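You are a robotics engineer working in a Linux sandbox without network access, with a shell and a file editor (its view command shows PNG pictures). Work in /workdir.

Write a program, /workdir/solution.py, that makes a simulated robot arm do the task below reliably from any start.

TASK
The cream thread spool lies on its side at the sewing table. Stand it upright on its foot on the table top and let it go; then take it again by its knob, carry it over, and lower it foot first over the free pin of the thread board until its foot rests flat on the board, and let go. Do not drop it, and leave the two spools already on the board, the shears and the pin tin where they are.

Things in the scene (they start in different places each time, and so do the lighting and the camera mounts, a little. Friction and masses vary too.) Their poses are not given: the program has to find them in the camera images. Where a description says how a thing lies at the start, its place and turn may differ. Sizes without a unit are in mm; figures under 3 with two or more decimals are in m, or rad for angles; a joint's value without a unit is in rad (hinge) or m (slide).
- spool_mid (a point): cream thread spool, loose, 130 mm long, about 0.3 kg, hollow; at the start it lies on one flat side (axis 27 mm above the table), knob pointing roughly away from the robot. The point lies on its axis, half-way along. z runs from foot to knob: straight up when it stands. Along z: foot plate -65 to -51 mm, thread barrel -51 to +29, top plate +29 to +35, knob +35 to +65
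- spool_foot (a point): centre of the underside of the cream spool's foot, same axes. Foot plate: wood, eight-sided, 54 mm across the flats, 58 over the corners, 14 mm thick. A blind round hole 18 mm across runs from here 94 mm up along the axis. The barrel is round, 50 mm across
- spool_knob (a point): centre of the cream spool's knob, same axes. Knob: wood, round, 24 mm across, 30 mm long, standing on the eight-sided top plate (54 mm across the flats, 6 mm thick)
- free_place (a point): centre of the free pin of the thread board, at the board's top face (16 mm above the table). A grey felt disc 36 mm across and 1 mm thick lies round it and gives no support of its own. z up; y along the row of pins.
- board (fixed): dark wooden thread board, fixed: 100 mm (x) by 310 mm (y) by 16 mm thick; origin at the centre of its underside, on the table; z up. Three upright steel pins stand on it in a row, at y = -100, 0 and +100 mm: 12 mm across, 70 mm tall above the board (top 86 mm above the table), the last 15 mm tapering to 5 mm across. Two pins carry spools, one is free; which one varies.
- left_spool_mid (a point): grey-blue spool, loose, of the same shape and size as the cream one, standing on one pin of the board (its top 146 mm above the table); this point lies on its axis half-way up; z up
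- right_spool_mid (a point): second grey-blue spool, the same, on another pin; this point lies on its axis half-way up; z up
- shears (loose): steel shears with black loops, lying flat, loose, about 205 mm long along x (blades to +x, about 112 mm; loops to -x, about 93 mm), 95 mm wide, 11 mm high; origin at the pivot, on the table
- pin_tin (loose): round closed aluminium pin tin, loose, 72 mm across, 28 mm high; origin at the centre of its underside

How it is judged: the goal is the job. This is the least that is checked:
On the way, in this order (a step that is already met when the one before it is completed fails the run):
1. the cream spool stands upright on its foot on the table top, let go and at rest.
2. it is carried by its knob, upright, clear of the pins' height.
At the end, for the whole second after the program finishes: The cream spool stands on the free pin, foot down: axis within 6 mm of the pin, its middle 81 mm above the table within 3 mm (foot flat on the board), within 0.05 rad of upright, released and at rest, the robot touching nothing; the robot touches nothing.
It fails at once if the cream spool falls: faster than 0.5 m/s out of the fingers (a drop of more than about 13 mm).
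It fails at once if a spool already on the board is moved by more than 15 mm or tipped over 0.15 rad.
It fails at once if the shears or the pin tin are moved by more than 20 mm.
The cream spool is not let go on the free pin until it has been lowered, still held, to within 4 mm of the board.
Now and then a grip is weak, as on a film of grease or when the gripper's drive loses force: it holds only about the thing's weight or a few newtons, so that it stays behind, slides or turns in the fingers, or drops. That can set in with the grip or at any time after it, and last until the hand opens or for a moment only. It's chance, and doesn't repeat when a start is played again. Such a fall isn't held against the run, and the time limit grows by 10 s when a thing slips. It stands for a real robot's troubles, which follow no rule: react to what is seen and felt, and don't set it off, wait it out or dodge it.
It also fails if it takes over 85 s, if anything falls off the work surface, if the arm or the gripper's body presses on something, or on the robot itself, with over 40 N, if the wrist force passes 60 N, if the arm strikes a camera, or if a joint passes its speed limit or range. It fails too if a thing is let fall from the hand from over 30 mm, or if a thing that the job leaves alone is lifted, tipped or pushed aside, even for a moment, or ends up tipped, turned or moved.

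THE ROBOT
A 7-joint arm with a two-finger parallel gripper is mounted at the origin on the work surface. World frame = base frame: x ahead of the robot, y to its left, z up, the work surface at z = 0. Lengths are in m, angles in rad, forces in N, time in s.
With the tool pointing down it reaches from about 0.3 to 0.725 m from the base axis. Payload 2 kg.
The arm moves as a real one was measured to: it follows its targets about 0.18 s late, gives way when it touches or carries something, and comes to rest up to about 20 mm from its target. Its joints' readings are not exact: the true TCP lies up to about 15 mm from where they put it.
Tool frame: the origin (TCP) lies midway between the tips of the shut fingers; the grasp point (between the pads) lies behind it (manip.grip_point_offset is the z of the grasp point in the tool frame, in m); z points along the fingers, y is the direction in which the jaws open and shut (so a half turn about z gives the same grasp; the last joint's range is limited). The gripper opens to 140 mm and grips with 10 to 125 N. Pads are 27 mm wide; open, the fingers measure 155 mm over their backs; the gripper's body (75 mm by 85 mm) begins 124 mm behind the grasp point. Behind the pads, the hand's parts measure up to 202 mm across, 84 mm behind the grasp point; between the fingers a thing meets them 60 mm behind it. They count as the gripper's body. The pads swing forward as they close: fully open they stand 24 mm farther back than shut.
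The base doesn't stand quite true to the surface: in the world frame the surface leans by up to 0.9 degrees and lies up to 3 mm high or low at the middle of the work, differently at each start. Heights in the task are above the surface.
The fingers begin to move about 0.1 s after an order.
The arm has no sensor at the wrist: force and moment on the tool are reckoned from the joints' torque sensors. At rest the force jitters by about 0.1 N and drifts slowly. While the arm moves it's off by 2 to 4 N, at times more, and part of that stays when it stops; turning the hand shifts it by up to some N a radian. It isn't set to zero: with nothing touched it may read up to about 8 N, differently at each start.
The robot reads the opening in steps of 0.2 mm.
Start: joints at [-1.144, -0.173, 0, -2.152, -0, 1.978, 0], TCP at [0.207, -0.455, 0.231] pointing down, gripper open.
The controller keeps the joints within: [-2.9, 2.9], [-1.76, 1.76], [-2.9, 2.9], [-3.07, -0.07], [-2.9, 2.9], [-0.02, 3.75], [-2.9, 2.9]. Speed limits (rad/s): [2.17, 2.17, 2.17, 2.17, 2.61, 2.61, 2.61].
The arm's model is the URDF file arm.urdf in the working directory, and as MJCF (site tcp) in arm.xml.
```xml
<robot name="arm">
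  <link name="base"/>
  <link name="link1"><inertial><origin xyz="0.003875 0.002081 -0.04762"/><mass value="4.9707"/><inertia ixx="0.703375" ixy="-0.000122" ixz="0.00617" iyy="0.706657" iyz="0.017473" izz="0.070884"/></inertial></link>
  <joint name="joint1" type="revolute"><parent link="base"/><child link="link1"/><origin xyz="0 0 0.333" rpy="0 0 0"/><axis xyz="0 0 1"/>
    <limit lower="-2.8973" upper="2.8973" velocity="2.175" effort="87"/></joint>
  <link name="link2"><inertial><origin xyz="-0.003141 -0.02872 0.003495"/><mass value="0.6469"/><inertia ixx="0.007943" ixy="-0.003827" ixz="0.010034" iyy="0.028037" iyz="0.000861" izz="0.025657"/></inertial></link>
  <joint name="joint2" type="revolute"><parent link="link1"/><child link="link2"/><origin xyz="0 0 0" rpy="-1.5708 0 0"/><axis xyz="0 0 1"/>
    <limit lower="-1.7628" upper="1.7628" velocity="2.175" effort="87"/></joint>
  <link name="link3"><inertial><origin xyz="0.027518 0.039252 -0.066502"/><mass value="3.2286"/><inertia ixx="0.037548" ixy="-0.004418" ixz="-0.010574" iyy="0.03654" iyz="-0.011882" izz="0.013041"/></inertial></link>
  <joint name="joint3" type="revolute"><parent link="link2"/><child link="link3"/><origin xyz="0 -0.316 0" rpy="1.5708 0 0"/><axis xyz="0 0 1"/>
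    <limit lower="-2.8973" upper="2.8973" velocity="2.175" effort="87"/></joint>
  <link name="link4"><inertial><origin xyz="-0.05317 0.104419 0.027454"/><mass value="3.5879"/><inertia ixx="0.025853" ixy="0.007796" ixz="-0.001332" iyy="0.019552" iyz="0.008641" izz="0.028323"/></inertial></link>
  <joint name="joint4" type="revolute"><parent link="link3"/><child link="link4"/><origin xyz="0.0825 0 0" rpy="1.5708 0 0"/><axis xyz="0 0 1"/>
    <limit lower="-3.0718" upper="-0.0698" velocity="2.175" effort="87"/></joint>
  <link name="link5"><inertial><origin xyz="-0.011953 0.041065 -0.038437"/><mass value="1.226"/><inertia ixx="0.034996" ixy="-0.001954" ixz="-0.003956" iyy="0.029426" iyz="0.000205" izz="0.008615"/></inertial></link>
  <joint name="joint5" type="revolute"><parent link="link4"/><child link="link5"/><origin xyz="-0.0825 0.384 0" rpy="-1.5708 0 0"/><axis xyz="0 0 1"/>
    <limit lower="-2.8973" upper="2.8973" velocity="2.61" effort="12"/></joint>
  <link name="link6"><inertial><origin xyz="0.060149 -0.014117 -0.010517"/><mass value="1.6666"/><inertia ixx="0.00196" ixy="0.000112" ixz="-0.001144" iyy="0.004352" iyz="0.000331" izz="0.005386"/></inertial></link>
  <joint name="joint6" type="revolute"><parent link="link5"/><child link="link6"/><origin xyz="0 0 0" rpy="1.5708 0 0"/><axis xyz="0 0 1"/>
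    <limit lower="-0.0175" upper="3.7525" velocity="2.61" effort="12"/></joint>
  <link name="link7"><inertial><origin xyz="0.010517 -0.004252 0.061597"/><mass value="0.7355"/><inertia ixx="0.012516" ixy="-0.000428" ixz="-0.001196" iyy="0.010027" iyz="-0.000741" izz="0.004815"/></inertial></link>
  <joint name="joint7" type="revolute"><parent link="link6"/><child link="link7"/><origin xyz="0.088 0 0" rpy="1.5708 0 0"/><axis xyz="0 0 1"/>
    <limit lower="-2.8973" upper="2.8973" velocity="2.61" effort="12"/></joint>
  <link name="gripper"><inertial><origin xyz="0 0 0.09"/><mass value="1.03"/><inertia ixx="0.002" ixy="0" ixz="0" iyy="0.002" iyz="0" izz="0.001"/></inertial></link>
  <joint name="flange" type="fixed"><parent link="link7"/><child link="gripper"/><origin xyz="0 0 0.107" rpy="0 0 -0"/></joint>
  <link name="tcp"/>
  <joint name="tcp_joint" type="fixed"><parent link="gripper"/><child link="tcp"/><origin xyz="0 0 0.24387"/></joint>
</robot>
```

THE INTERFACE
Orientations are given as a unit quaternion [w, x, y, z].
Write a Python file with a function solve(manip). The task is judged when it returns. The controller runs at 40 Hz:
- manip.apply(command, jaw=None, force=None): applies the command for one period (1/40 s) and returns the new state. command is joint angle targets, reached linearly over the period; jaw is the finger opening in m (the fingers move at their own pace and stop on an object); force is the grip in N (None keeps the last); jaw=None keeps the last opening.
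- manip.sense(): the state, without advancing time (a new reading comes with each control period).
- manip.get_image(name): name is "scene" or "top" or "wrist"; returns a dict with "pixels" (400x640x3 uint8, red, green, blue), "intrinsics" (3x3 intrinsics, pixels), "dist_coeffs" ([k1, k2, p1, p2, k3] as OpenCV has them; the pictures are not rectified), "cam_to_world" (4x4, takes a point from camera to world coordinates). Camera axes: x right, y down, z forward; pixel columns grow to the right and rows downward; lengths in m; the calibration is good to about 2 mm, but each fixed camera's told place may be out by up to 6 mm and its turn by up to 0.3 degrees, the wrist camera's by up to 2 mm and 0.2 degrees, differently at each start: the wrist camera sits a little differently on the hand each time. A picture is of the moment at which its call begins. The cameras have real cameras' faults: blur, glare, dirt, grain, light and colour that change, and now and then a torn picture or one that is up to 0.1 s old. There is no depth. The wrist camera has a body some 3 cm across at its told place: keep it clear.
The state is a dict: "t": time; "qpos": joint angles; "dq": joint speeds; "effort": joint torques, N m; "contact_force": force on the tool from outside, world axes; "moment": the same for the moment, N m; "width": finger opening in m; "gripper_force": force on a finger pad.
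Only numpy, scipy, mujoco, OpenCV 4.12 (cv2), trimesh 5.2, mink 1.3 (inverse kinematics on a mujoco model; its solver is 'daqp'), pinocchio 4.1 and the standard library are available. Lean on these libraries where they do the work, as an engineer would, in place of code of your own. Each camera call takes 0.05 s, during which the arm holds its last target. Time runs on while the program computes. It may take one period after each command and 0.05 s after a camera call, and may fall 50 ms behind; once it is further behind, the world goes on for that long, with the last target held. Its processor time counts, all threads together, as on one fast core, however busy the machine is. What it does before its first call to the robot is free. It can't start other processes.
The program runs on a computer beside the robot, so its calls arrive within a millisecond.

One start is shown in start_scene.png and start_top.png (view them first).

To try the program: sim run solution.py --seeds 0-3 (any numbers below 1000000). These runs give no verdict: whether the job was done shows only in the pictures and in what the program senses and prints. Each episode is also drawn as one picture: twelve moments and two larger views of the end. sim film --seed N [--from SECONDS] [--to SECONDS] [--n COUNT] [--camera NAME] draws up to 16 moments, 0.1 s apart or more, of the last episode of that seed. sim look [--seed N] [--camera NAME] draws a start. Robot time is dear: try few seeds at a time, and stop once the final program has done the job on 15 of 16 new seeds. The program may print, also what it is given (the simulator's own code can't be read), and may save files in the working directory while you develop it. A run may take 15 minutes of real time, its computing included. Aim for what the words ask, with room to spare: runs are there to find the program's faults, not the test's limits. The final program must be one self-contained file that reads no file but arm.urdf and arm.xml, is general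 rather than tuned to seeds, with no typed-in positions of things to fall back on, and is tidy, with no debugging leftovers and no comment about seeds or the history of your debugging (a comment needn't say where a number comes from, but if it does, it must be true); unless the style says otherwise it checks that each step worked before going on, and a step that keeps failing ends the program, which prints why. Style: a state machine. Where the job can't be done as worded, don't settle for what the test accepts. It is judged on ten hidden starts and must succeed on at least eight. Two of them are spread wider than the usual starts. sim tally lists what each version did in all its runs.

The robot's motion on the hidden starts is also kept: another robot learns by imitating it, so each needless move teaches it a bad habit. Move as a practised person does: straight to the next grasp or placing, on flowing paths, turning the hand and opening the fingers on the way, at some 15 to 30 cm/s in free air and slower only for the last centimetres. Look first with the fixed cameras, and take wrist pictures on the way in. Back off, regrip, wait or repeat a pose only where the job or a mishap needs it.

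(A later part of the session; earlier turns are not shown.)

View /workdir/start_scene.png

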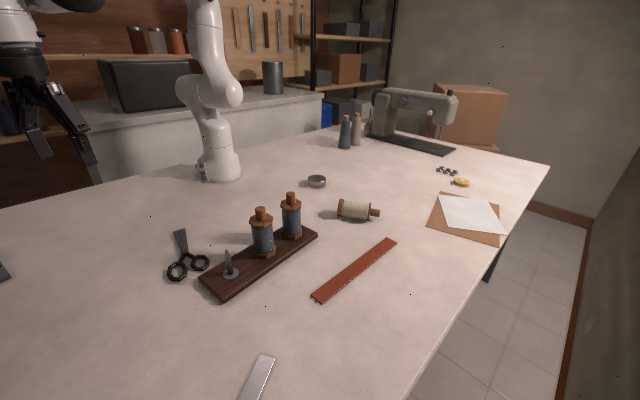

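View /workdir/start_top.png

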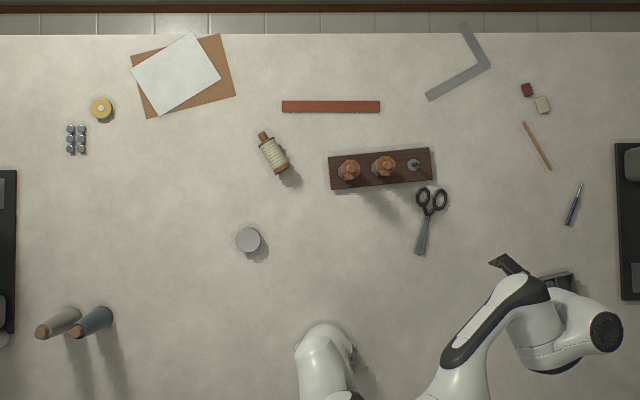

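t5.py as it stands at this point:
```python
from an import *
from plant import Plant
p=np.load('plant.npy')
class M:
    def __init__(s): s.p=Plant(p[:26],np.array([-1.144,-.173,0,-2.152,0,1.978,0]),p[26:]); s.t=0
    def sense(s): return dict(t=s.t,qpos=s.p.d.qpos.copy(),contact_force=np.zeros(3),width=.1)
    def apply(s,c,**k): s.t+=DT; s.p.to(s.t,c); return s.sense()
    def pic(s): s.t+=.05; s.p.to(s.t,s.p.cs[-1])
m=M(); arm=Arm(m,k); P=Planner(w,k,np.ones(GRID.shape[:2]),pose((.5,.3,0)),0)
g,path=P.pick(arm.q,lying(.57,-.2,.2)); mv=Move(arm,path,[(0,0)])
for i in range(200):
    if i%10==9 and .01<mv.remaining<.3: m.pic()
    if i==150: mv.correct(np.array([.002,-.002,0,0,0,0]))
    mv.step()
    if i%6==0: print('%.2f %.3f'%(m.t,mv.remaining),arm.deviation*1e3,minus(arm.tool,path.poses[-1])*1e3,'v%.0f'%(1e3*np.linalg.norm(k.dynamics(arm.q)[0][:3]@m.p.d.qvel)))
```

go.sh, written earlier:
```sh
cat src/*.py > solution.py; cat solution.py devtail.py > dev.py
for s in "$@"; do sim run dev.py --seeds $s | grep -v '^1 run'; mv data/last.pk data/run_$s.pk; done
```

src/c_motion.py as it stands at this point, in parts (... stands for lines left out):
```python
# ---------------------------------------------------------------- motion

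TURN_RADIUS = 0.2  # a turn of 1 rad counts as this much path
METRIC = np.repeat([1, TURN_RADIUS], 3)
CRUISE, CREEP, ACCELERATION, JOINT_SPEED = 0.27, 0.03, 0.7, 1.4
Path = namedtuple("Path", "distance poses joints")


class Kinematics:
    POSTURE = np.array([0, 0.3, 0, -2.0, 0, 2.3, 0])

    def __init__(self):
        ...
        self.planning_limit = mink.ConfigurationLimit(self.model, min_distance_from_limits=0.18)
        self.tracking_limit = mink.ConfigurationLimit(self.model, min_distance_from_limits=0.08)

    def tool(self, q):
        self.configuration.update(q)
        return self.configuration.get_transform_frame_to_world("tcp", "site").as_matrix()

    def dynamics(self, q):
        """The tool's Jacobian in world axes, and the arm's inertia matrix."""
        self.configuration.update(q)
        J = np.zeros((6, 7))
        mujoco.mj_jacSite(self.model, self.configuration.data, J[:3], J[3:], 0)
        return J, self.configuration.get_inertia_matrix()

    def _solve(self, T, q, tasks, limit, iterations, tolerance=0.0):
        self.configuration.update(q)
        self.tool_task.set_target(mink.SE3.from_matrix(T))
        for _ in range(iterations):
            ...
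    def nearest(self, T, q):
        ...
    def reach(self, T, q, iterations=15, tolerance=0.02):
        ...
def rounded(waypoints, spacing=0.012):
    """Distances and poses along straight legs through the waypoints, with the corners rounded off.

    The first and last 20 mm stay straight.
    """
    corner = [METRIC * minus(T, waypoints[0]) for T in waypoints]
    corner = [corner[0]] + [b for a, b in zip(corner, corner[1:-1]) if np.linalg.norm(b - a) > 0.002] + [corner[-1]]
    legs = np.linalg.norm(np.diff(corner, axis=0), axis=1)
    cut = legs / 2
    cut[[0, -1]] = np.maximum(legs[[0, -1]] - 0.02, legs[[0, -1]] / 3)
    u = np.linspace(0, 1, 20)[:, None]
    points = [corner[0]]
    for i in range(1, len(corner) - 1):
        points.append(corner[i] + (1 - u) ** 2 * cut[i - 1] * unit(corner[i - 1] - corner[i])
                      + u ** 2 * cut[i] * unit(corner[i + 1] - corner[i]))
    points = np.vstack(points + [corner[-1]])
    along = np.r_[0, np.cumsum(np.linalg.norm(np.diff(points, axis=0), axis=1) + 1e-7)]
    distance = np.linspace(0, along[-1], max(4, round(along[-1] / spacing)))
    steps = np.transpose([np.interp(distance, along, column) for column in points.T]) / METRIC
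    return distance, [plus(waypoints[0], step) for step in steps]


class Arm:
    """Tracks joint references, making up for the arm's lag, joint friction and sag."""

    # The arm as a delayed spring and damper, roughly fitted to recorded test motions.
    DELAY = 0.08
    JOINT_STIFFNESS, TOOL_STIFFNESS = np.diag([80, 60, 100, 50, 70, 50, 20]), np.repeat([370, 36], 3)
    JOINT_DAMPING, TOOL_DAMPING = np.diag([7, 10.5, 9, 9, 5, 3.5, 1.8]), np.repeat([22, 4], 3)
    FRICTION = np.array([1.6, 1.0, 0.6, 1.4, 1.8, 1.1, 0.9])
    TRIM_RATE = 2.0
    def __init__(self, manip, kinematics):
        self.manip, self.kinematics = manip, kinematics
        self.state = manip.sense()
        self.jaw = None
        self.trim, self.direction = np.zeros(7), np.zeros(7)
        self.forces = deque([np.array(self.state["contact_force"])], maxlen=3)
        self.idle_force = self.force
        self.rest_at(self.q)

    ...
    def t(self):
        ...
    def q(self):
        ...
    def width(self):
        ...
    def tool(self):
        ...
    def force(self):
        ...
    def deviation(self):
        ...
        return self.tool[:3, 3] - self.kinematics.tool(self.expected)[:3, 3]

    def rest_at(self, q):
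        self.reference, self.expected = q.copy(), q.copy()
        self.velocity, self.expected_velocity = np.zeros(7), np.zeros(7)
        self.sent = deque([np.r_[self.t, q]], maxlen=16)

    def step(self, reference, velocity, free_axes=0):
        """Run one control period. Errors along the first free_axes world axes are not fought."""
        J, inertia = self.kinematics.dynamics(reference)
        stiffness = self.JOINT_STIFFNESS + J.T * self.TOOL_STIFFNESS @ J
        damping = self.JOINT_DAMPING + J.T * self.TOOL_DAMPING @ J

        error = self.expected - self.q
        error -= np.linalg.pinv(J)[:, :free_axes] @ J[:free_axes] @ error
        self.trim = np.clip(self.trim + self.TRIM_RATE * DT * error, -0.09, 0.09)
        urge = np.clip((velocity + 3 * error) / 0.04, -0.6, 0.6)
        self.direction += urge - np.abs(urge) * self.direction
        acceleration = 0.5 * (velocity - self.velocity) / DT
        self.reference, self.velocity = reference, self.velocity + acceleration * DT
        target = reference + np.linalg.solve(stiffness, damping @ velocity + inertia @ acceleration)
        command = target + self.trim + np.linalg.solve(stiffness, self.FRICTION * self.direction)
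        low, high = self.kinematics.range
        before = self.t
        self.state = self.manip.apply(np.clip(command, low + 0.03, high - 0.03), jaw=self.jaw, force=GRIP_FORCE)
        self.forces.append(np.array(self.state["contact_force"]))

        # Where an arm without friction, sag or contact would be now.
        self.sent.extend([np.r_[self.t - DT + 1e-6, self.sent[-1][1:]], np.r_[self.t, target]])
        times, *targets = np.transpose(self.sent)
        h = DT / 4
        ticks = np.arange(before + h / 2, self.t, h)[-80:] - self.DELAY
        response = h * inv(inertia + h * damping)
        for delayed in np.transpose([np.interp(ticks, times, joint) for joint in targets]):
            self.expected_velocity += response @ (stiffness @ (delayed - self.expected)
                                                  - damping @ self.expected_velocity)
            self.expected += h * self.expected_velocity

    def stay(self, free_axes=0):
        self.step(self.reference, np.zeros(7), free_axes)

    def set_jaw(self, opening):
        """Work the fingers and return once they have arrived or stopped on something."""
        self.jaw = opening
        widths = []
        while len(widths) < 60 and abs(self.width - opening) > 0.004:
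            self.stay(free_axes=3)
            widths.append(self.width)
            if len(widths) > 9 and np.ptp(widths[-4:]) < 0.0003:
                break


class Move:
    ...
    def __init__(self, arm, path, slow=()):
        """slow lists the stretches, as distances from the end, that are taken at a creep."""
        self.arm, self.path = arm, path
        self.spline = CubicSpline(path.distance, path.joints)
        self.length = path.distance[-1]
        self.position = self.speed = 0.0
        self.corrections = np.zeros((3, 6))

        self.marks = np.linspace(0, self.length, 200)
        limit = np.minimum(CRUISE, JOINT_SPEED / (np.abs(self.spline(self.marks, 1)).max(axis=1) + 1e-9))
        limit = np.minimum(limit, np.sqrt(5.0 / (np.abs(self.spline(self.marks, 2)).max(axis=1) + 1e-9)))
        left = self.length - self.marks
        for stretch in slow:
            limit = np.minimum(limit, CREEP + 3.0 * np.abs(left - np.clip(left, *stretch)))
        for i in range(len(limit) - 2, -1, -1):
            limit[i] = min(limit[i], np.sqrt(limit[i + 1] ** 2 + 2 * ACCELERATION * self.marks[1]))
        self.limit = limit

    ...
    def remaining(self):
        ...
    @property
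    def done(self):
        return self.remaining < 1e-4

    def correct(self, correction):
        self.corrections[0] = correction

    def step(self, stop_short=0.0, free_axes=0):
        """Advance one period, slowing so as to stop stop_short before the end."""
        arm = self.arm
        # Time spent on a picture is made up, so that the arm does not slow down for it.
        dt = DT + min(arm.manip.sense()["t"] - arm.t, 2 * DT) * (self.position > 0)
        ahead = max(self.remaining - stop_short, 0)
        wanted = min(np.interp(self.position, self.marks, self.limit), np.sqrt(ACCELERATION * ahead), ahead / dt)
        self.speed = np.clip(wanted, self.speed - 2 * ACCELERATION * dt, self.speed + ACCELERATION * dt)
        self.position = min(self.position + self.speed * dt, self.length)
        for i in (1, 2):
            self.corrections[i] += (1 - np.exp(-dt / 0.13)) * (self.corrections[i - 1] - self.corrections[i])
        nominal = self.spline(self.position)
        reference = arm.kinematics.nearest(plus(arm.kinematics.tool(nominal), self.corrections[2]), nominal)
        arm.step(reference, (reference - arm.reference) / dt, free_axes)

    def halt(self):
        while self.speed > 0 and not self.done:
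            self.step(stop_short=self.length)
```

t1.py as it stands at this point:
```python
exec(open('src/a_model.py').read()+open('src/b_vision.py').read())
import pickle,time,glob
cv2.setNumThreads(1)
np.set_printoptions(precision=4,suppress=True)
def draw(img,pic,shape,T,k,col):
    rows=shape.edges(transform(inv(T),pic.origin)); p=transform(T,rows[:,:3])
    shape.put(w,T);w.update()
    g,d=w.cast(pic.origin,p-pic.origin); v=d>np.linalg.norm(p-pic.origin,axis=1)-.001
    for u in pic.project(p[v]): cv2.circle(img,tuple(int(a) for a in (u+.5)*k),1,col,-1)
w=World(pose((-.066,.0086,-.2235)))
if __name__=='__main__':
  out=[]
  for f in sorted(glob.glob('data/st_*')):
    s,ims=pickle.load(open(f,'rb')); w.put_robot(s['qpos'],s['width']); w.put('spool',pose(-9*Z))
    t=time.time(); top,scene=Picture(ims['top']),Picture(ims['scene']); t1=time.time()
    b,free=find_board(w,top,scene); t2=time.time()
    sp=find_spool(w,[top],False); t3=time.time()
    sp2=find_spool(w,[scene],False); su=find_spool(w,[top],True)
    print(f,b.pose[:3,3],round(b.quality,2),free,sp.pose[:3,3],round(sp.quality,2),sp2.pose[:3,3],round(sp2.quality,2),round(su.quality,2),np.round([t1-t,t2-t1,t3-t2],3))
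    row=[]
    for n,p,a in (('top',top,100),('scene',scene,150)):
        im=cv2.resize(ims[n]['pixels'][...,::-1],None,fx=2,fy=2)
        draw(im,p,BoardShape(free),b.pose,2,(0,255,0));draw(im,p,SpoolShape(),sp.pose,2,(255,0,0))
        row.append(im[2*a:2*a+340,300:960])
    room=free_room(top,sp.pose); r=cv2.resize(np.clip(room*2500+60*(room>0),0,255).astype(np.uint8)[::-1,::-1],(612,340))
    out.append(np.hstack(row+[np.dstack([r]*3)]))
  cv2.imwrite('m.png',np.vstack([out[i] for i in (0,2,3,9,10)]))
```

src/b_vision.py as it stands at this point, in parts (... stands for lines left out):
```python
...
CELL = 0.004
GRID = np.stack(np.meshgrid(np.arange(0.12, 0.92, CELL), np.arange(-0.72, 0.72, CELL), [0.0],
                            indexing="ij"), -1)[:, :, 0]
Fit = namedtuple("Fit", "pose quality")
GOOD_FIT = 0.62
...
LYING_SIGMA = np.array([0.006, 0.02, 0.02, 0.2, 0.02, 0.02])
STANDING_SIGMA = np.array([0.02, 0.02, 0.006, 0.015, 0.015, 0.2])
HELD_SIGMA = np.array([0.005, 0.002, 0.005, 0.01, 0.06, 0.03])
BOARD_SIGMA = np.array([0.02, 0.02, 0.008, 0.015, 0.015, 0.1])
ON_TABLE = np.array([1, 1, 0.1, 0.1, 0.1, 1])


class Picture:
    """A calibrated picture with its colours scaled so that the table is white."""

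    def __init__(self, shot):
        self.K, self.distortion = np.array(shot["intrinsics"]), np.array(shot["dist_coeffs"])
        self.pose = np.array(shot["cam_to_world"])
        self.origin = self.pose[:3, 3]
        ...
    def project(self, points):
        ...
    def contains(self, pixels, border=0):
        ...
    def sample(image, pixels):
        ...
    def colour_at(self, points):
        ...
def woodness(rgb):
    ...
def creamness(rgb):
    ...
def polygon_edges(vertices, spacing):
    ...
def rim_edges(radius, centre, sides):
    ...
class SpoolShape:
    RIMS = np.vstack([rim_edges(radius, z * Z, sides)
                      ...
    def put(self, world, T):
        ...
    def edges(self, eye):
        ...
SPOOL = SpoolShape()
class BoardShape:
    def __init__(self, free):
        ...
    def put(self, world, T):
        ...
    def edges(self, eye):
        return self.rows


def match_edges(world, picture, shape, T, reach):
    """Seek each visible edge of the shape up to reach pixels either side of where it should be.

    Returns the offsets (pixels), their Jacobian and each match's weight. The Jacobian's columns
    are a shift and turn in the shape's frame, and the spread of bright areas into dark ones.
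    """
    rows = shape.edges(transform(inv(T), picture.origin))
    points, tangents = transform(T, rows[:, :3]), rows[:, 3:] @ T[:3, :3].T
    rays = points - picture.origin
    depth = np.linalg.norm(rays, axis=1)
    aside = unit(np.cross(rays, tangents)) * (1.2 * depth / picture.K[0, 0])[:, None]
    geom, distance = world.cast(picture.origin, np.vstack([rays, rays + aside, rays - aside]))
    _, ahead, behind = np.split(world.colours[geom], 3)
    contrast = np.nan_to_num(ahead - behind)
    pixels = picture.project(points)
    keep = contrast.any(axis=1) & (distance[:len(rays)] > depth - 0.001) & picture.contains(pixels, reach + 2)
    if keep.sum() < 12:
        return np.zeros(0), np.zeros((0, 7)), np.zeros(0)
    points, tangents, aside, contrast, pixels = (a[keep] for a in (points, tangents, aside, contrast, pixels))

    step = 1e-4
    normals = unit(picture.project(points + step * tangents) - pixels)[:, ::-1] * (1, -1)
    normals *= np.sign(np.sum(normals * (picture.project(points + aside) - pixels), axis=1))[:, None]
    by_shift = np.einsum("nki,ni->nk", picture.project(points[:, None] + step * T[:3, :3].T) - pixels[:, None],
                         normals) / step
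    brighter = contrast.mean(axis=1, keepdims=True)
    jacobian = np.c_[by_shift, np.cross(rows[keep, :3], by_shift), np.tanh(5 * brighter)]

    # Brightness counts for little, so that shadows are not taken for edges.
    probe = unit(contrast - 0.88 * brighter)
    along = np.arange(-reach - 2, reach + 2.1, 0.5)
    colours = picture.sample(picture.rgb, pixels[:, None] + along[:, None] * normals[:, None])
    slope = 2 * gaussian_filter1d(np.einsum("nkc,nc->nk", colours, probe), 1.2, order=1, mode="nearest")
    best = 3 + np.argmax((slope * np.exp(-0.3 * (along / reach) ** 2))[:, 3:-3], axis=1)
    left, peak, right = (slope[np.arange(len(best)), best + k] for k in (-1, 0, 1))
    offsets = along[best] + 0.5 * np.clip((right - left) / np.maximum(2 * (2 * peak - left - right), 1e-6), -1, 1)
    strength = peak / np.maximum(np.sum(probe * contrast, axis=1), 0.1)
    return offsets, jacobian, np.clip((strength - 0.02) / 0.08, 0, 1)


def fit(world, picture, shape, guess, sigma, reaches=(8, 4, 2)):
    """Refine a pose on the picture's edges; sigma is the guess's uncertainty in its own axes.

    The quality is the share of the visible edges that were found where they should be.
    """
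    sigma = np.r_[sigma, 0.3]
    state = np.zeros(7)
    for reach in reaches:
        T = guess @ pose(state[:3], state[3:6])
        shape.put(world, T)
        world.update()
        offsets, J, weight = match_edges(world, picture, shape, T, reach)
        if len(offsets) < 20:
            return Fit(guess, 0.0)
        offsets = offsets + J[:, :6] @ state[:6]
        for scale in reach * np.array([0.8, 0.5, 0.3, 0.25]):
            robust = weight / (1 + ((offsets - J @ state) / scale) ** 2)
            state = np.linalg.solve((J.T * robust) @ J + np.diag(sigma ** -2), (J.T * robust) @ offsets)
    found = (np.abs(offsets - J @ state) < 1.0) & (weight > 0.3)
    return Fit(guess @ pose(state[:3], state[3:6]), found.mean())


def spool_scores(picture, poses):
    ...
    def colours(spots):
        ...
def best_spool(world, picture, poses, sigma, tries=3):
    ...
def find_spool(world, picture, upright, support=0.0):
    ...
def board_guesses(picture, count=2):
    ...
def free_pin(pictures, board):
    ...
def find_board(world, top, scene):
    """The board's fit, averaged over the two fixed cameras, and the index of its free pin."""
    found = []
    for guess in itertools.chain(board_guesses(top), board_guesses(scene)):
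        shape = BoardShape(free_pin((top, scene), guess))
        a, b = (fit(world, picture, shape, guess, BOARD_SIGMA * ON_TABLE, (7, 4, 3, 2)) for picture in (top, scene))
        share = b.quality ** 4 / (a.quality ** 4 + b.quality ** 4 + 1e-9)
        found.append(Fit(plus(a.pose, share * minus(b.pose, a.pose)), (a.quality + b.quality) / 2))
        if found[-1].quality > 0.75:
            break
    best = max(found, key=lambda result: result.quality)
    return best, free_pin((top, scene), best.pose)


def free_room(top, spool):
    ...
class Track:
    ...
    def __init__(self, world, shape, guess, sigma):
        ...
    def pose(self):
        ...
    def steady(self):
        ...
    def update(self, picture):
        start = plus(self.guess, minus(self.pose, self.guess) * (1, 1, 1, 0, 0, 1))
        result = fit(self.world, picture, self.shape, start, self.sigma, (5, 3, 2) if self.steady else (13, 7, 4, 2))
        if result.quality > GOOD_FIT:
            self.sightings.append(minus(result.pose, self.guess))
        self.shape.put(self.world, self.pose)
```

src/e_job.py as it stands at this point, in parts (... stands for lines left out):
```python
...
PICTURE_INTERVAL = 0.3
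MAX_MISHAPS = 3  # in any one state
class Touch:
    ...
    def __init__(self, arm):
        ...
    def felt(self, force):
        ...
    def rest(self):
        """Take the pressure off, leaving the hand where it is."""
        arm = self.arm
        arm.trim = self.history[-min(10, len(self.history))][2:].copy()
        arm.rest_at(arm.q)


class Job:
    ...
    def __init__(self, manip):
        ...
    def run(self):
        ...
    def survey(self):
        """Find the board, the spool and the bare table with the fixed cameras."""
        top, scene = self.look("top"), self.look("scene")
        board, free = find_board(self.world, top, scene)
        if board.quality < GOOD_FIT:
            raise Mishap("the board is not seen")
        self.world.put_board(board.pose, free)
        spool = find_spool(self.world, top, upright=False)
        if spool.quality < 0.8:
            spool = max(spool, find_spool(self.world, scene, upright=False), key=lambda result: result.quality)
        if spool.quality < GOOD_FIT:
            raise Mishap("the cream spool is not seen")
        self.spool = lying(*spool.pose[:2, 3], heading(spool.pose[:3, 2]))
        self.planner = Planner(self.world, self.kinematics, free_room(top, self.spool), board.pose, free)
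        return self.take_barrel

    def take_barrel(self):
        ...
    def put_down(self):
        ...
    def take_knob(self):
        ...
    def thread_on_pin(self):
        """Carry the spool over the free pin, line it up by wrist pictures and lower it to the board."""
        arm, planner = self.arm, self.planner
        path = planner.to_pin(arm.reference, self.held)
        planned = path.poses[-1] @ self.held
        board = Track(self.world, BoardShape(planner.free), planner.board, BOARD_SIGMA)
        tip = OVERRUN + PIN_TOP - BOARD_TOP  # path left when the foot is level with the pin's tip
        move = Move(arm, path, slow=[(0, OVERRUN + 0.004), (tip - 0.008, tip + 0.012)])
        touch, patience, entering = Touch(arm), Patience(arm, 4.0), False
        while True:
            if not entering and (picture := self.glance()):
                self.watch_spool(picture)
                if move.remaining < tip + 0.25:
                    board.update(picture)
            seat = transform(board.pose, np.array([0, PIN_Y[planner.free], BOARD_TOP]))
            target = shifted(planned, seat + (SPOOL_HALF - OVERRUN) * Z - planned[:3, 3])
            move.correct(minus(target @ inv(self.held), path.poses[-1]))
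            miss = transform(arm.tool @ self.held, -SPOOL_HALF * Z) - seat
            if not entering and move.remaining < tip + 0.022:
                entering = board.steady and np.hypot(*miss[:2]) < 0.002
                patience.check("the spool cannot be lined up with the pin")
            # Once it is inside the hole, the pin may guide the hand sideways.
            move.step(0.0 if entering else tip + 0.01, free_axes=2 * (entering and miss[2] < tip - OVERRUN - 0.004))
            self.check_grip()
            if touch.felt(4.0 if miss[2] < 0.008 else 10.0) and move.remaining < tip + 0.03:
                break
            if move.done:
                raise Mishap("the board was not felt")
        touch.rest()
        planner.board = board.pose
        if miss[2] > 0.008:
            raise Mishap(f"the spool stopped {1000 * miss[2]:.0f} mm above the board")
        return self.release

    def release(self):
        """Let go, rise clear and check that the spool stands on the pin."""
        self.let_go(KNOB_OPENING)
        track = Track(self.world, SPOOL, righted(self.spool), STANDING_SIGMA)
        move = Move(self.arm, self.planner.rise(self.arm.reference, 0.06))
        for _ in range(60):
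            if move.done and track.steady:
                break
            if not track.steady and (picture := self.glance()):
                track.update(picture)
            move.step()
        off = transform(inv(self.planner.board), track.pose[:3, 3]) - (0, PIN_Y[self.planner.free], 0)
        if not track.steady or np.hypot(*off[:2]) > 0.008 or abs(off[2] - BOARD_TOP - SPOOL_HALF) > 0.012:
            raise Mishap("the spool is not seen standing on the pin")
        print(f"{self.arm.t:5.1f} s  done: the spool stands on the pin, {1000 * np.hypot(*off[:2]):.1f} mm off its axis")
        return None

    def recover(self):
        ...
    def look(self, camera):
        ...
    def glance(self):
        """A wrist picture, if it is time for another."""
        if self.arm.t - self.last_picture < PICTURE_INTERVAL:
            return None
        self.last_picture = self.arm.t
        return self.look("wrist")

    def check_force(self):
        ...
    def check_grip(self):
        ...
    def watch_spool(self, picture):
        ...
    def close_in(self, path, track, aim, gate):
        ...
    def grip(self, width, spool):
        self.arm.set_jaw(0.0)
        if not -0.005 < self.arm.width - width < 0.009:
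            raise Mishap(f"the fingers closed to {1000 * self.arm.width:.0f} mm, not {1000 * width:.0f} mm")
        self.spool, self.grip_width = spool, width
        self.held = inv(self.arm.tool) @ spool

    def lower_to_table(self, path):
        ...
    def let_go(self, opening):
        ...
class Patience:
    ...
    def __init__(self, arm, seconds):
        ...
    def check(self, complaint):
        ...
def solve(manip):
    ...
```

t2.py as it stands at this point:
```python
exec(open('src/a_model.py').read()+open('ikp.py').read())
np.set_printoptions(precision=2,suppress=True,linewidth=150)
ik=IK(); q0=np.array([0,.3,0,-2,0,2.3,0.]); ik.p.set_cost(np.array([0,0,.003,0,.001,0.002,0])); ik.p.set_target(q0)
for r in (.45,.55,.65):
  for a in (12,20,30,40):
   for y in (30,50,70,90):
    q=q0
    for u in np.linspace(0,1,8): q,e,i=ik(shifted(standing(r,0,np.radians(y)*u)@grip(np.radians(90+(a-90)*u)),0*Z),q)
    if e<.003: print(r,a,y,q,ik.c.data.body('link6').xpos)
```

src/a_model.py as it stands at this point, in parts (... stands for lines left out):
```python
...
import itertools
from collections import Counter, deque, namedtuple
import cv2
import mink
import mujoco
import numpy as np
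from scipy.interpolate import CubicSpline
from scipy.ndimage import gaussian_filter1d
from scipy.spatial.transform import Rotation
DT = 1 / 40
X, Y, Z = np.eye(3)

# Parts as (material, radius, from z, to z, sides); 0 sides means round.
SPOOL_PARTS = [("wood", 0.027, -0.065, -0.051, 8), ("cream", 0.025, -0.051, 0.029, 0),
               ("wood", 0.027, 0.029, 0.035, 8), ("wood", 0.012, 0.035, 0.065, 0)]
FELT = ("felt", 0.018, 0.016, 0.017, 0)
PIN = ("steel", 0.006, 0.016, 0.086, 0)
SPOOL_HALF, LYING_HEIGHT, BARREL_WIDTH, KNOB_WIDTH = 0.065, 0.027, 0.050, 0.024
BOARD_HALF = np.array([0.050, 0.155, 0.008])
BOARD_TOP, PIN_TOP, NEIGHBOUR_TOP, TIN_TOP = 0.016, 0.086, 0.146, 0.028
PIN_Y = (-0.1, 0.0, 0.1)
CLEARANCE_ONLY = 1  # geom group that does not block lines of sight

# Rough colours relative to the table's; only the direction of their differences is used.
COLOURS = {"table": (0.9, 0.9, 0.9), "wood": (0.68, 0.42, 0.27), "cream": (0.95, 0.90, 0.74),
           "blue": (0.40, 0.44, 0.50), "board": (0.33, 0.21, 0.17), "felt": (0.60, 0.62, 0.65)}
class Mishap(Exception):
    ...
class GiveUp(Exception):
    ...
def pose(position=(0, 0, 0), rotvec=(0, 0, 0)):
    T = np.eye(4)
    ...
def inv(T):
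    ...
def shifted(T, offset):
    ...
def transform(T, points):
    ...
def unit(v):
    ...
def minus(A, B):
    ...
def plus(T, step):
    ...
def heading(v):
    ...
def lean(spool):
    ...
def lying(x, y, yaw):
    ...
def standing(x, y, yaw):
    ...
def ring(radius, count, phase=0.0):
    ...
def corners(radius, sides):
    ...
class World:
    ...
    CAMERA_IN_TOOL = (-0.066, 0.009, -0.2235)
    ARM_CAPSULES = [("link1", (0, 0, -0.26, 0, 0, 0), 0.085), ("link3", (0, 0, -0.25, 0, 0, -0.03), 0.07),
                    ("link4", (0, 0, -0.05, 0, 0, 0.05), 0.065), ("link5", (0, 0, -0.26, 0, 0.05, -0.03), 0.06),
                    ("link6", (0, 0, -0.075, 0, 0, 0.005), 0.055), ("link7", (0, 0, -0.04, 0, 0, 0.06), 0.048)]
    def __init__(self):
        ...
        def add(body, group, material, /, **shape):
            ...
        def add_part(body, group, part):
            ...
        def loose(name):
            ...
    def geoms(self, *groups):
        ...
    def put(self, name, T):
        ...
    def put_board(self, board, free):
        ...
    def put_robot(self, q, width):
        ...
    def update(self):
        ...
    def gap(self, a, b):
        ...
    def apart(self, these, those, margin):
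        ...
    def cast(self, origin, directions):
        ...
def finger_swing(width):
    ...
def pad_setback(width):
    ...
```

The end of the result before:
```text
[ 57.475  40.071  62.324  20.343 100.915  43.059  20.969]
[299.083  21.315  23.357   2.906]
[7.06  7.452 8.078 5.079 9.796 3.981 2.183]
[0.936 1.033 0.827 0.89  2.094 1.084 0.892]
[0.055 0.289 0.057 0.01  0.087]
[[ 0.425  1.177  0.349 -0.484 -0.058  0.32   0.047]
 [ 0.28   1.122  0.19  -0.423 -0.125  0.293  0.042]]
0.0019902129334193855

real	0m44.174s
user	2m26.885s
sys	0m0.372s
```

```bash
cd /workdir; python - <<'E'
def sub(f,*pairs):
    s=open(f).read()
    for a,b in pairs:
        assert a in s,(f,a)
        s=s.replace(a,b)
    open(f,'w').write(s)
import inspect; open('ed.py','w').write('''def sub(f,*pairs):
    s=open(f).read()
    for a,b in pairs:
        assert a in s,(f,a)
        s=s.replace(a,b)
    open(f,'w').write(s)
def between(f,a,b,new):
    s=open(f).read(); i=s.index(a); j=s.index(b,i); open(f,'w').write(s[:i]+new+s[j:])
''')
from ed import *
f='src/c_motion.py'
between(f,"    DELAY = 0.08","    TRIM_RATE",'''    DELAY = 0.065
    JOINT_STIFFNESS, HAND_STIFFNESS = np.diag([57, 40, 62, 21, 95, 43, 21]), np.repeat([300, 21], 3)
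    JOINT_DAMPING, HAND_DAMPING = np.diag([7, 7.5, 8, 5.1, 9.2, 4, 2.2]), np.repeat([23, 2.9], 3)
    HAND_CENTRE = -0.19 * Z
    FRICTION = np.array([0.8, 0.85, 0.65, 0.75, 1.6, 0.85, 0.7])
''')
sub(f,('''    def dynamics(self, q):
        """The tool's Jacobian in world axes, and the arm's inertia matrix."""
        self.configuration.update(q)
        J = np.zeros((6, 7))
        mujoco.mj_jacSite(self.model, self.configuration.data, J[:3], J[3:], 0)
''','''    def dynamics(self, q, point):
        """The Jacobian of a point of the tool in world axes, and the arm's inertia matrix."""
        J, point = np.zeros((6, 7)), transform(self.tool(q), point)
        mujoco.mj_jac(self.model, self.configuration.data, J[:3], J[3:], point, self.model.body("gripper").id)
'''),("dynamics(reference)","dynamics(reference, self.HAND_CENTRE)"),
("velocity, free_axes=0):","velocity):"),(" Errors along the first free_axes world axes are not fought.",""),
("        error -= np.linalg.pinv(J)[:, :free_axes] @ J[:free_axes] @ error\n",""),
("self.FRICTION * self.direction)","self.FRICTION * self.direction + self.load * J[2])"),
("        self.jaw = None\n","        self.jaw, self.load = None, 0.0\n"),
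('''    def stay(self, free_axes=0):
        self.step(self.reference, np.zeros(7), free_axes)
''','''    def stay(self, seconds=DT):
        """Come smoothly to rest and hold still."""
        for _ in range(round(seconds / DT)):
            velocity = 0.5 * self.velocity
            self.step(self.reference + DT * velocity, velocity)
'''),("self.stay(free_axes=3)","self.stay()"),("stop_short=0.0, free_axes=0","stop_short=0.0"),("/ dt, free_axes)","/ dt)"),
("CRUISE, CREEP, ACCELERATION, JOINT_SPEED = 0.27, 0.03, 0.7, 1.4","CRUISE, CREEP, ACCELERATION = 0.27, 0.03, 0.7\nJOINT_SPEED = np.array([1.2, 1.0, 1.2, 0.95, 1.5, 1.4, 1.6])"),
("JOINT_SPEED / (np.abs(self.spline(self.marks, 1)).max","1 / (np.abs(self.spline(self.marks, 1) / JOINT_SPEED).max"),
('''
    def halt(self):
        while self.speed > 0 and not self.done:
            self.step(stop_short=self.length)
''',''))
f='src/b_vision.py'
sub(f,("return np.zeros(0), np.zeros((0, 7)), np.zeros(0)","return None"),("keep.sum() < 12","keep.sum() < 20"),
('''    strength = peak / np.maximum(np.sum(probe * contrast, axis=1), 0.1)
    return offsets, jacobian, np.clip((strength - 0.02) / 0.08, 0, 1)''','''    expected = np.sum(probe * contrast, axis=1)
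    return offsets, jacobian, np.minimum(expected / 0.45, 1) ** 2, np.clip((peak / expected - 0.02) / 0.08, 0, 1)'''),
('''    Returns the offsets (pixels), their Jacobian and each match's weight. The Jacobian's columns
    are a shift and turn in the shape's frame, and the spread of bright areas into dark ones.''','''    Returns the offsets (pixels), their Jacobian, how telling each edge is and how clearly it
    shows; or None if too few are in view. The Jacobian's columns are a shift and a turn in the
    shape's frame, and the spread of bright areas into dark ones.'''),
('''        offsets, J, weight = match_edges(world, picture, shape, T, reach)
        if len(offsets) < 20:
            return Fit(guess, 0.0)
''','''        if not (matches := match_edges(world, picture, shape, T, reach)):
            return Fit(guess, 0.0)
        offsets, J, telling, clear = matches
'''),("robust = weight /","robust = telling * clear /"),("(weight > 0.3)","(clear > 0.3)"),("found.mean())","np.average(found, weights=telling))"),
('''(5, 3, 2) if self.steady else (13, 7, 4, 2))
''','''(6, 3, 2))
        if result.quality < 0.8:
            result = better(result, fit(self.world, picture, self.shape, start, self.sigma, (14, 8, 4, 2)))
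'''),
("class Picture:",'''def better(*fits):
    return max(fits, key=lambda result: result.quality)


class Picture:'''),("max(found, key=lambda result: result.quality)","better(*found)"))
f='src/e_job.py'
sub(f,("max(spool, find_spool(self.world, scene, upright=False), key=lambda result: result.quality)","better(spool, find_spool(self.world, scene, upright=False))"),
('''            # Once it is inside the hole, the pin may guide the hand sideways.
''',''),(", free_axes=2 * (entering and miss[2] < tip - OVERRUN - 0.004)",""),
("        arm.rest_at(arm.q)\n","        arm.load = 0.0\n        arm.rest_at(arm.q)\n"),
("        self.held = inv(self.arm.tool) @ spool\n","        self.held, self.arm.load = inv(self.arm.tool) @ spool, SPOOL_WEIGHT\n"))
sub('src/a_model.py',("BOARD_HALF = ","SPOOL_WEIGHT = 2.9\nBOARD_HALF = "))
E
sed -i "s/k.dynamics(\([^)]*\))/k.dynamics(\1,0*Z)/" an.py t5.py; bash go.sh 1 2 3; python an.py 2 m 2 20 6
```

```text
seed 1: ran (1.57 s, 0.17 s of it while the program computed)
  peaks (forces smoothed over 0.04 s; joint_speed as a share of its limit): {'wrist_N': 0.06, 'joint_speed': 0.0}
  printed:
      0.0 s  survey
      0.0 s  take_barrel
    Traceback (most recent call last):
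      File "/workdir/dev.py", line 1222, in solve
        try: _solve(_M(manip))
             ~~~~~~^^^^^^^^^^^
      File "/workdir/dev.py", line 1201, in solve
        Job(manip).run()
        ~~~~~~~~~~~~~~^^
      File "/workdir/dev.py", line 1002, in run
        state = state()
      File "/workdir/dev.py", line 1034, in take_barrel
        self.close_in(path, track, lambda spool: levelled(spool) @ grasp, gate=0.06)
        ~~~~~~~~~~~~~^^^^^^^^^^^^^^^^^^^^^^^^^^^^^^^^^^^^^^^^^^^^^^^^^^^^^^^^^^^^^^^
      File "/workdir/dev.py", line 1155, in close_in
        move.step(0.0 if track.steady else gate)
        ~~~~~~~~~^^^^^^^^^^^^^^^^^^^^^^^^^^^^^^^
      File "/workdir/dev.py", line 753, in step
        arm.step(reference, (reference - arm.reference) / dt)
        ~~~~~~~~^^^^^^^^^^^^^^^^^^^^^^^^^^^^^^^^^^^^^^^^^^^^^
      File "/workdir/dev.py", line 1213, in _st
        def _st(s,*a,**k): _step(s,*a,**k); _L['steps'][-1]+=[s.reference.copy(),s.expected.copy(),s.trim.copy()]
                           ~~~~~^^^^^^^^^^
      File "/workdir/dev.py", line 664, in step
        stiffness = self.JOINT_STIFFNESS + J.T * self.TOOL_STIFFNESS @ J
                                                 ^^^^^^^^^^^^^^^^^^^
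    AttributeError: 'Arm' object has no attribute 'TOOL_STIFFNESS'. Did you mean: 'HAND_STIFFNESS'?
seed 2: ran (2.47 s, 1.07 s of it while the program computed)
  peaks (forces smoothed over 0.04 s; joint_speed as a share of its limit): {'wrist_N': 0.05, 'joint_speed': 0.0}
  printed:
      0.0 s  survey
      0.0 s  take_barrel
    Traceback (most recent call last):
      File "/workdir/dev.py", line 1222, in solve
        try: _solve(_M(manip))
             ~~~~~~^^^^^^^^^^^
      File "/workdir/dev.py", line 1201, in solve
        Job(manip).run()
        ~~~~~~~~~~~~~~^^
      File "/workdir/dev.py", line 1002, in run
        state = state()
      File "/workdir/dev.py", line 1034, in take_barrel
        self.close_in(path, track, lambda spool: levelled(spool) @ grasp, gate=0.06)
        ~~~~~~~~~~~~~^^^^^^^^^^^^^^^^^^^^^^^^^^^^^^^^^^^^^^^^^^^^^^^^^^^^^^^^^^^^^^^
      File "/workdir/dev.py", line 1155, in close_in
        move.step(0.0 if track.steady else gate)
        ~~~~~~~~~^^^^^^^^^^^^^^^^^^^^^^^^^^^^^^^
      File "/workdir/dev.py", line 753, in step
        arm.step(reference, (reference - arm.reference) / dt)
        ~~~~~~~~^^^^^^^^^^^^^^^^^^^^^^^^^^^^^^^^^^^^^^^^^^^^^
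      File "/workdir/dev.py", line 1213, in _st
        def _st(s,*a,**k): _step(s,*a,**k); _L['steps'][-1]+=[s.reference.copy(),s.expected.copy(),s.trim.copy()]
                           ~~~~~^^^^^^^^^^
      File "/workdir/dev.py", line 664, in step
        stiffness = self.JOINT_STIFFNESS + J.T * self.TOOL_STIFFNESS @ J
                                                 ^^^^^^^^^^^^^^^^^^^
    AttributeError: 'Arm' object has no attribute 'TOOL_STIFFNESS'. Did you mean: 'HAND_STIFFNESS'?
seed 3: ran (1.52 s, 0.12 s of it while the program computed)
  peaks (forces smoothed over 0.04 s; joint_speed as a share of its limit): {'wrist_N': 0.05, 'joint_speed': 0.0}
  printed:
      0.0 s  survey
      0.0 s  take_barrel
    Traceback (most recent call last):
      File "/workdir/dev.py", line 1222, in solve
        try: _solve(_M(manip))
             ~~~~~~^^^^^^^^^^^
      File "/workdir/dev.py", line 1201, in solve
        Job(manip).run()
        ~~~~~~~~~~~~~~^^
      File "/workdir/dev.py", line 1002, in run
        state = state()
      File "/workdir/dev.py", line 1034, in take_barrel
        self.close_in(path, track, lambda spool: levelled(spool) @ grasp, gate=0.06)
        ~~~~~~~~~~~~~^^^^^^^^^^^^^^^^^^^^^^^^^^^^^^^^^^^^^^^^^^^^^^^^^^^^^^^^^^^^^^^
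      File "/workdir/dev.py", line 1155, in close_in
        move.step(0.0 if track.steady else gate)
        ~~~~~~~~~^^^^^^^^^^^^^^^^^^^^^^^^^^^^^^^
      File "/workdir/dev.py", line 753, in step
        arm.step(reference, (reference - arm.reference) / dt)
        ~~~~~~~~^^^^^^^^^^^^^^^^^^^^^^^^^^^^^^^^^^^^^^^^^^^^^
      File "/workdir/dev.py", line 1213, in _st
        def _st(s,*a,**k): _step(s,*a,**k); _L['steps'][-1]+=[s.reference.copy(),s.expected.copy(),s.trim.copy()]
                           ~~~~~^^^^^^^^^^
      File "/workdir/dev.py", line 664, in step
        stiffness = self.JOINT_STIFFNESS + J.T * self.TOOL_STIFFNESS @ J
                                                 ^^^^^^^^^^^^^^^^^^^
    AttributeError: 'Arm' object has no attribute 'TOOL_STIFFNESS'. Did you mean: 'HAND_STIFFNESS'?
```

```bash
cd /workdir; sed -i 's/TOOL_STIFF/HAND_STIFF/; s/TOOL_DAMP/HAND_DAMP/' src/c_motion.py; sed -i 's/p\[:26\]/p[:30]/; s/p\[26:\]/p[30:]/' t5.py; bash go.sh; python t5.py | tail -1 && bash go.sh 1 2 3; python an.py 2 m 2 20 7
```

```text
5.18 0.000 [-0.   0.1 -0.3] [ 1.9 -1.9 -0.3 -1.4 -0.9 -2.9] v1
seed 1: ran (19.79 s, 0.39 s of it while the program computed)
  peaks (forces smoothed over 0.04 s; joint_speed as a share of its limit): {'wrist_N': 5.93, 'joint_speed': 0.75}
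  printed:
      0.0 s  survey
      0.0 s  take_barrel
      5.2 s  put_down
      9.4 s  take_knob
     11.6 s  thread_on_pin
     16.4 s  release
     18.4 s  release did not work: the spool is not seen standing on the pin
     18.4 s  recover
    Giving up: todo
seed 1 drawn, picture: /workdir/pics/film_20_1.png
seed 2: ran (17.34 s, 2.57 s of it while the program computed)
  peaks (forces smoothed over 0.04 s; joint_speed as a share of its limit): {'wrist_N': 7.59, 'joint_speed': 0.67}
  printed:
      0.0 s  survey
      0.0 s  take_barrel
      4.4 s  put_down
     10.0 s  take_knob
     12.1 s  thread_on_pin
     16.0 s  thread_on_pin did not work: the spool stopped 9 mm above the board
     16.0 s  recover
    Giving up: todo
seed 2 drawn, picture: /workdir/pics/film_21_2.png
seed 3: ran (14.02 s, 0.14 s of it while the program computed)
  peaks (forces smoothed over 0.04 s; joint_speed as a share of its limit): {'wrist_N': 16.99, 'joint_speed': 0.81}
  printed:
      0.0 s  survey
      0.0 s  take_barrel
      4.0 s  put_down
      7.0 s  take_knob
      9.1 s  thread_on_pin
     12.7 s  thread_on_pin did not work: the spool stopped 71 mm above the board
     12.7 s  recover
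    Giving up: todo
seed 3 drawn, picture: /workdir/pics/film_22_3.png
2.00 [ 336.8 -373.9  193.8] v253 [-0.4 -1.5 -0.7] 0.2° [-0.8 -0.3 -3.3] 78.0 0
2.17 [ 373.9 -351.2  183.9] v254 [-0.1 -1.4  0.4] 0.2° [-0.8 -2.3 -2.5] 78.0 0
2.35 [ 410.5 -329.1  172. ] v258 [-0.9 -2.9  0.5] 0.4° [-1.6 -0.9 -2. ] 78.0 0
2.58 [ 457.1 -300.8  155. ] v207 [-0.5 -3.1  0.3] 0.4° [-0.6  2.1 -3.9] 78.0 0
2.80 [ 499.7 -283.1  136.7] v249 [ 0.4 -2.1  0.5] 0.5° [-0.1 -1.2 -2.1] 78.0 0
2.98 [ 534.6 -262.8  119.9] v272 [ 1.3 -1.2  0.7] 0.4° [-0.6 -1.6 -4.3] 78.0 0
3.20 [ 576.  -236.7   96.2] v191 [ 1.5 -1.6  1. ] 0.3° [-0.8 -1.5 -2.4] 78.0 0
3.42 [ 604.7 -218.    73.4] v179 [1.  0.3 0.5] 0.1° [ 1.7 -1.8 -2.3] 78.0 0
3.60 [ 620.5 -205.7   51.2] v180 [0.4 2.3 0.3] 0.4° [ 1.9 -1.5  0. ] 78.0 0
3.83 [ 624.8 -200.1   25.2] v63 [-0.3  3.1  1.5] 0.7° [ 0.1  0.2 -0.8] 78.0 0
4.00 [ 624.8 -200.5   15. ] v57 [-0.4  3.3 -1.5] 0.6° [ 0.7 -0.2 -0.6] 78.0 0
4.17 [ 623.7 -200.4    8.1] v14 [-1.8  2.3 -3.4] 0.5° [ 1.  -1.1 -0.8] 73.9 0
4.35 [ 624.8 -201.7    8.8] v13 [-0.7  0.  -1. ] 0.1° [ 1.6 -0.5 -2.7] 47.2 60
6.14 [ 626.7 -203.    13.7] v117 [ 1.8 -1.1 -0.7] 0.4° [ 1.6  0.2 -7.1] 47.2 60
6.37 [ 626.6 -203.    52.4] v140 [ 1.5 -1.4  3.2] 0.5° [ 2.9 -1.7 -6.5] 47.2 60
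6.54 [ 621.4 -201.    69.3] v80 [ 1.3 -1.9  3.4] 0.6° [ 0.9 -1.5 -6. ] 47.2 60
6.77 [ 610.  -196.1   79.1] v53 [-0.6 -1.2  0.6] 0.5° [ 2.9 -0.6 -7.3] 47.2 60
6.99 [ 600.6 -189.9   87.4] v75 [-1.1  0.1 -0.3] 0.3° [ 1.5 -0.3 -5.4] 47.2 60
7.17 [ 591.4 -184.5   94.8] v68 [-2.   1.1 -0.1] 0.4° [ 1.  -0.3 -5.2] 47.2 60
7.39 [ 576.3 -177.7  101.4] v72 [-2.3  1.3 -0.2] 0.4° [ 1.2  1.5 -5.7] 47.2 60
7.62 [ 560.4 -168.   105.2] v92 [-1.   1.9 -0.4] 0.1° [-0.3 -0.9 -4.6] 47.2 60
7.79 [ 548.5 -162.1  106.1] v69 [-1.7  1.1 -1.8] 0.1° [ 0.5  0.6 -6.3] 47.2 60
8.02 [ 533.8 -157.1  104.8] v69 [-1.3 -1.7 -3.3] 0.4° [ 1.7 -1.6 -3.9] 47.2 60
8.24 [ 517.1 -147.   106.2] v96 [-1.3 -0.9 -1.8] 0.2° [-1.1  0.2 -5.1] 47.2 60
8.42 [ 503.5 -139.3  105.8] v102 [-1.  -0.2  0.1] 0.2° [ 1.6 -0.8 -4.5] 47.2 60
8.64 [ 483.5 -128.6   95.7] v110 [0.5 1.6 0.5] 0.3° [-0.9 -3.3 -3.9] 47.2 60
8.87 [ 475.2 -122.4   81.7] v69 [ 4.4 -0.5  2.1] 0.7° [ 0.2 -0.9 -3.6] 47.2 60
9.04 [ 470.5 -120.9   73.5] v48 [ 1.8 -1.9  0.6] 0.5° [ 0.1 -0.7 -4.5] 47.2 60
9.22 [ 466.1 -120.1   66.4] v42 [-0.8 -1.5 -0.8] 0.4° [-0.7 -1.3 -4.7] 47.2 60
9.39 [ 463.7 -118.9   61.4] v30 [-1.5  0.1 -0.4] 0.2° [-1.  -1.2 -4. ] 47.2 60
9.57 [ 463.5 -117.9   56.2] v19 [-0.8  0.9  0.3] 0.2° [-4.  -2.1  2. ] 47.2 61
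9.74 [ 464.2 -117.5   56.3] v30 [ 0.1 -0.1 -0.2] 0.3° [-2.7 -2.  -2.2] 51.2 0
9.92 [ 462.5 -117.8   54.7] v16 [-1.7 -0.3 -1.7] 0.3° [-2.3 -1.8 -2.4] 94.6 0
10.14 [ 462.5 -114.9   55.6] v24 [-1.4  2.8 -0.5] 0.7° [-2.3 -2.2 -5. ] 105.0 0
10.37 [ 464.8 -117.2   63.8] v84 [2.1 2.5 3. ] 1.2° [-2.6 -2.3 -6. ] 105.0 0
10.54 [ 465.1 -119.3   75.9] v64 [2.8 3.1 2.3] 0.9° [-2.1 -1.6 -4.1] 105.0 0
10.77 [ 461.2 -120.4   86.6] v88 [ 0.3  3.9 -2.3] 0.3° [ 0.4  0.7 -2.1] 105.0 0
10.99 [ 453.  -131.1   87.7] v34 [-4.4 -0.1 -4.4] 0.6° [ 1.  -0.5 -3.8] 105.0 0
11.17 [ 451.8 -139.5   93.7] v64 [-2.5 -1.5 -2.1] 0.4° [-0.5  1.6 -3.7] 105.0 0
11.39 [ 456.3 -138.6  103.9] v33 [ 0.6 -0.5  1.1] 0.5° [-1.8  0.1 -3. ] 105.0 0
11.57 [ 455.7 -139.6  107.8] v16 [0.1 0.1 2.5] 0.3° [-2.  -0.3 -4.3] 105.0 0
11.74 [ 455.7 -138.6  108.8] v2 [-0.4  0.3  2.5] 0.3° [-1.5 -0.7 -4.2] 95.2 0
11.92 [ 455.4 -138.4  108. ] v7 [-0.4  0.9  1.8] 0.2° [-1.1 -0.7 -3. ] 51.4 0
12.09 [ 455.4 -138.6  107.3] v2 [-0.4  0.5  1.1] 0.1° [-1.  -0.7 -1.3] 20.7 58
12.32 [ 456.1 -139.   108. ] v33 [ 0.3 -0.2  1.1] 0.2° [-1.2 -0.2 -6.7] 20.7 59
12.54 [ 458.1 -141.5  134.3] v200 [ 2.5 -2.5 -1. ] 0.4° [-0.7 -0.5 -7.6] 20.7 59
12.72 [ 458.6 -133.2  180. ] v306 [ 1.8 -2.7 -2.1] 0.4° [-1.  -2.4 -4.8] 20.7 59
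12.94 [461.8 -94.7 221.2] v224 [-1.1 -2.3 -1.8] 0.6° [-1.5 -2.5 -4.4] 20.7 59
13.17 [469.5 -45.7 231.8] v210 [-0.3 -2.5  1.4] 0.1° [-1.4 -0.5 -4. ] 20.7 59
13.34 [475.  -10.1 235.1] v222 [-0.7 -1.8  3.7] 0.4° [-0.4 -1.5 -5.6] 20.7 59
13.57 [481.8  37.6 233.2] v175 [-1.8 -1.1  2.3] 0.2° [-2.3  0.5 -5.2] 20.7 59
13.79 [492.1  69.3 223.2] v126 [-0.5 -0.6  0.3] 0.3° [ 1.5 -0.1 -6.7] 20.7 59
13.97 [496.7  84.9 215.8] v86 [-0.2  0.8 -0. ] 0.1° [ 0.4 -0.  -6.1] 20.7 59
14.19 [498.5  94.9 205.8] v49 [-0.3  2.2  0.8] 0.2° [ 0.8  0.7 -5. ] 20.7 59
14.42 [499.8  94.  197.9] v10 [-0.1  2.1  0.2] 0.2° [ 0.8  1.4 -5.5] 20.7 59
14.59 [500.2  92.9 197.9] v7 [-0.6  0.8 -1.5] 0.3° [ 0.6  2.1 -5. ] 20.7 59
14.77 [500.2  91.7 194.4] v37 [-0.8 -0.3 -0.2] 0.3° [ 0.7  2.  -5.3] 20.7 59
14.94 [501.   91.2 188.3] v33 [ 0.3 -0.4  0.8] 0.2° [ 0.5  1.  -5.2] 20.7 59
15.12 [501.3  91.5 182.8] v30 [ 0.4 -0.   0.6] 0.1° [-1.1  1.8 -4.7] 20.7 59
15.29 [501.2  92.  177.5] v34 [0.2 0.3 0.2] 0.0° [-0.7  1.4 -4.3] 20.7 59
15.47 [501.   92.1 169.4] v59 [-0.1  0.4 -0. ] 0.0° [-0.1  2.  -2.1] 20.7 59
15.64 [501.   92.4 156.1] v97 [-0.   0.8  0.3] 0.0° [-0.9  2.4 -2.3] 20.7 59
15.82 [501.2  93.1 137. ] v93 [0.6 1.5 0.7] 0.1° [-1.9  3.4 -4.8] 20.7 59
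15.99 [501.2  93.3 126.2] v13 [0.4 1.8 0.9] 0.1° [-9.3  1.8 18.5] 20.7 61
```

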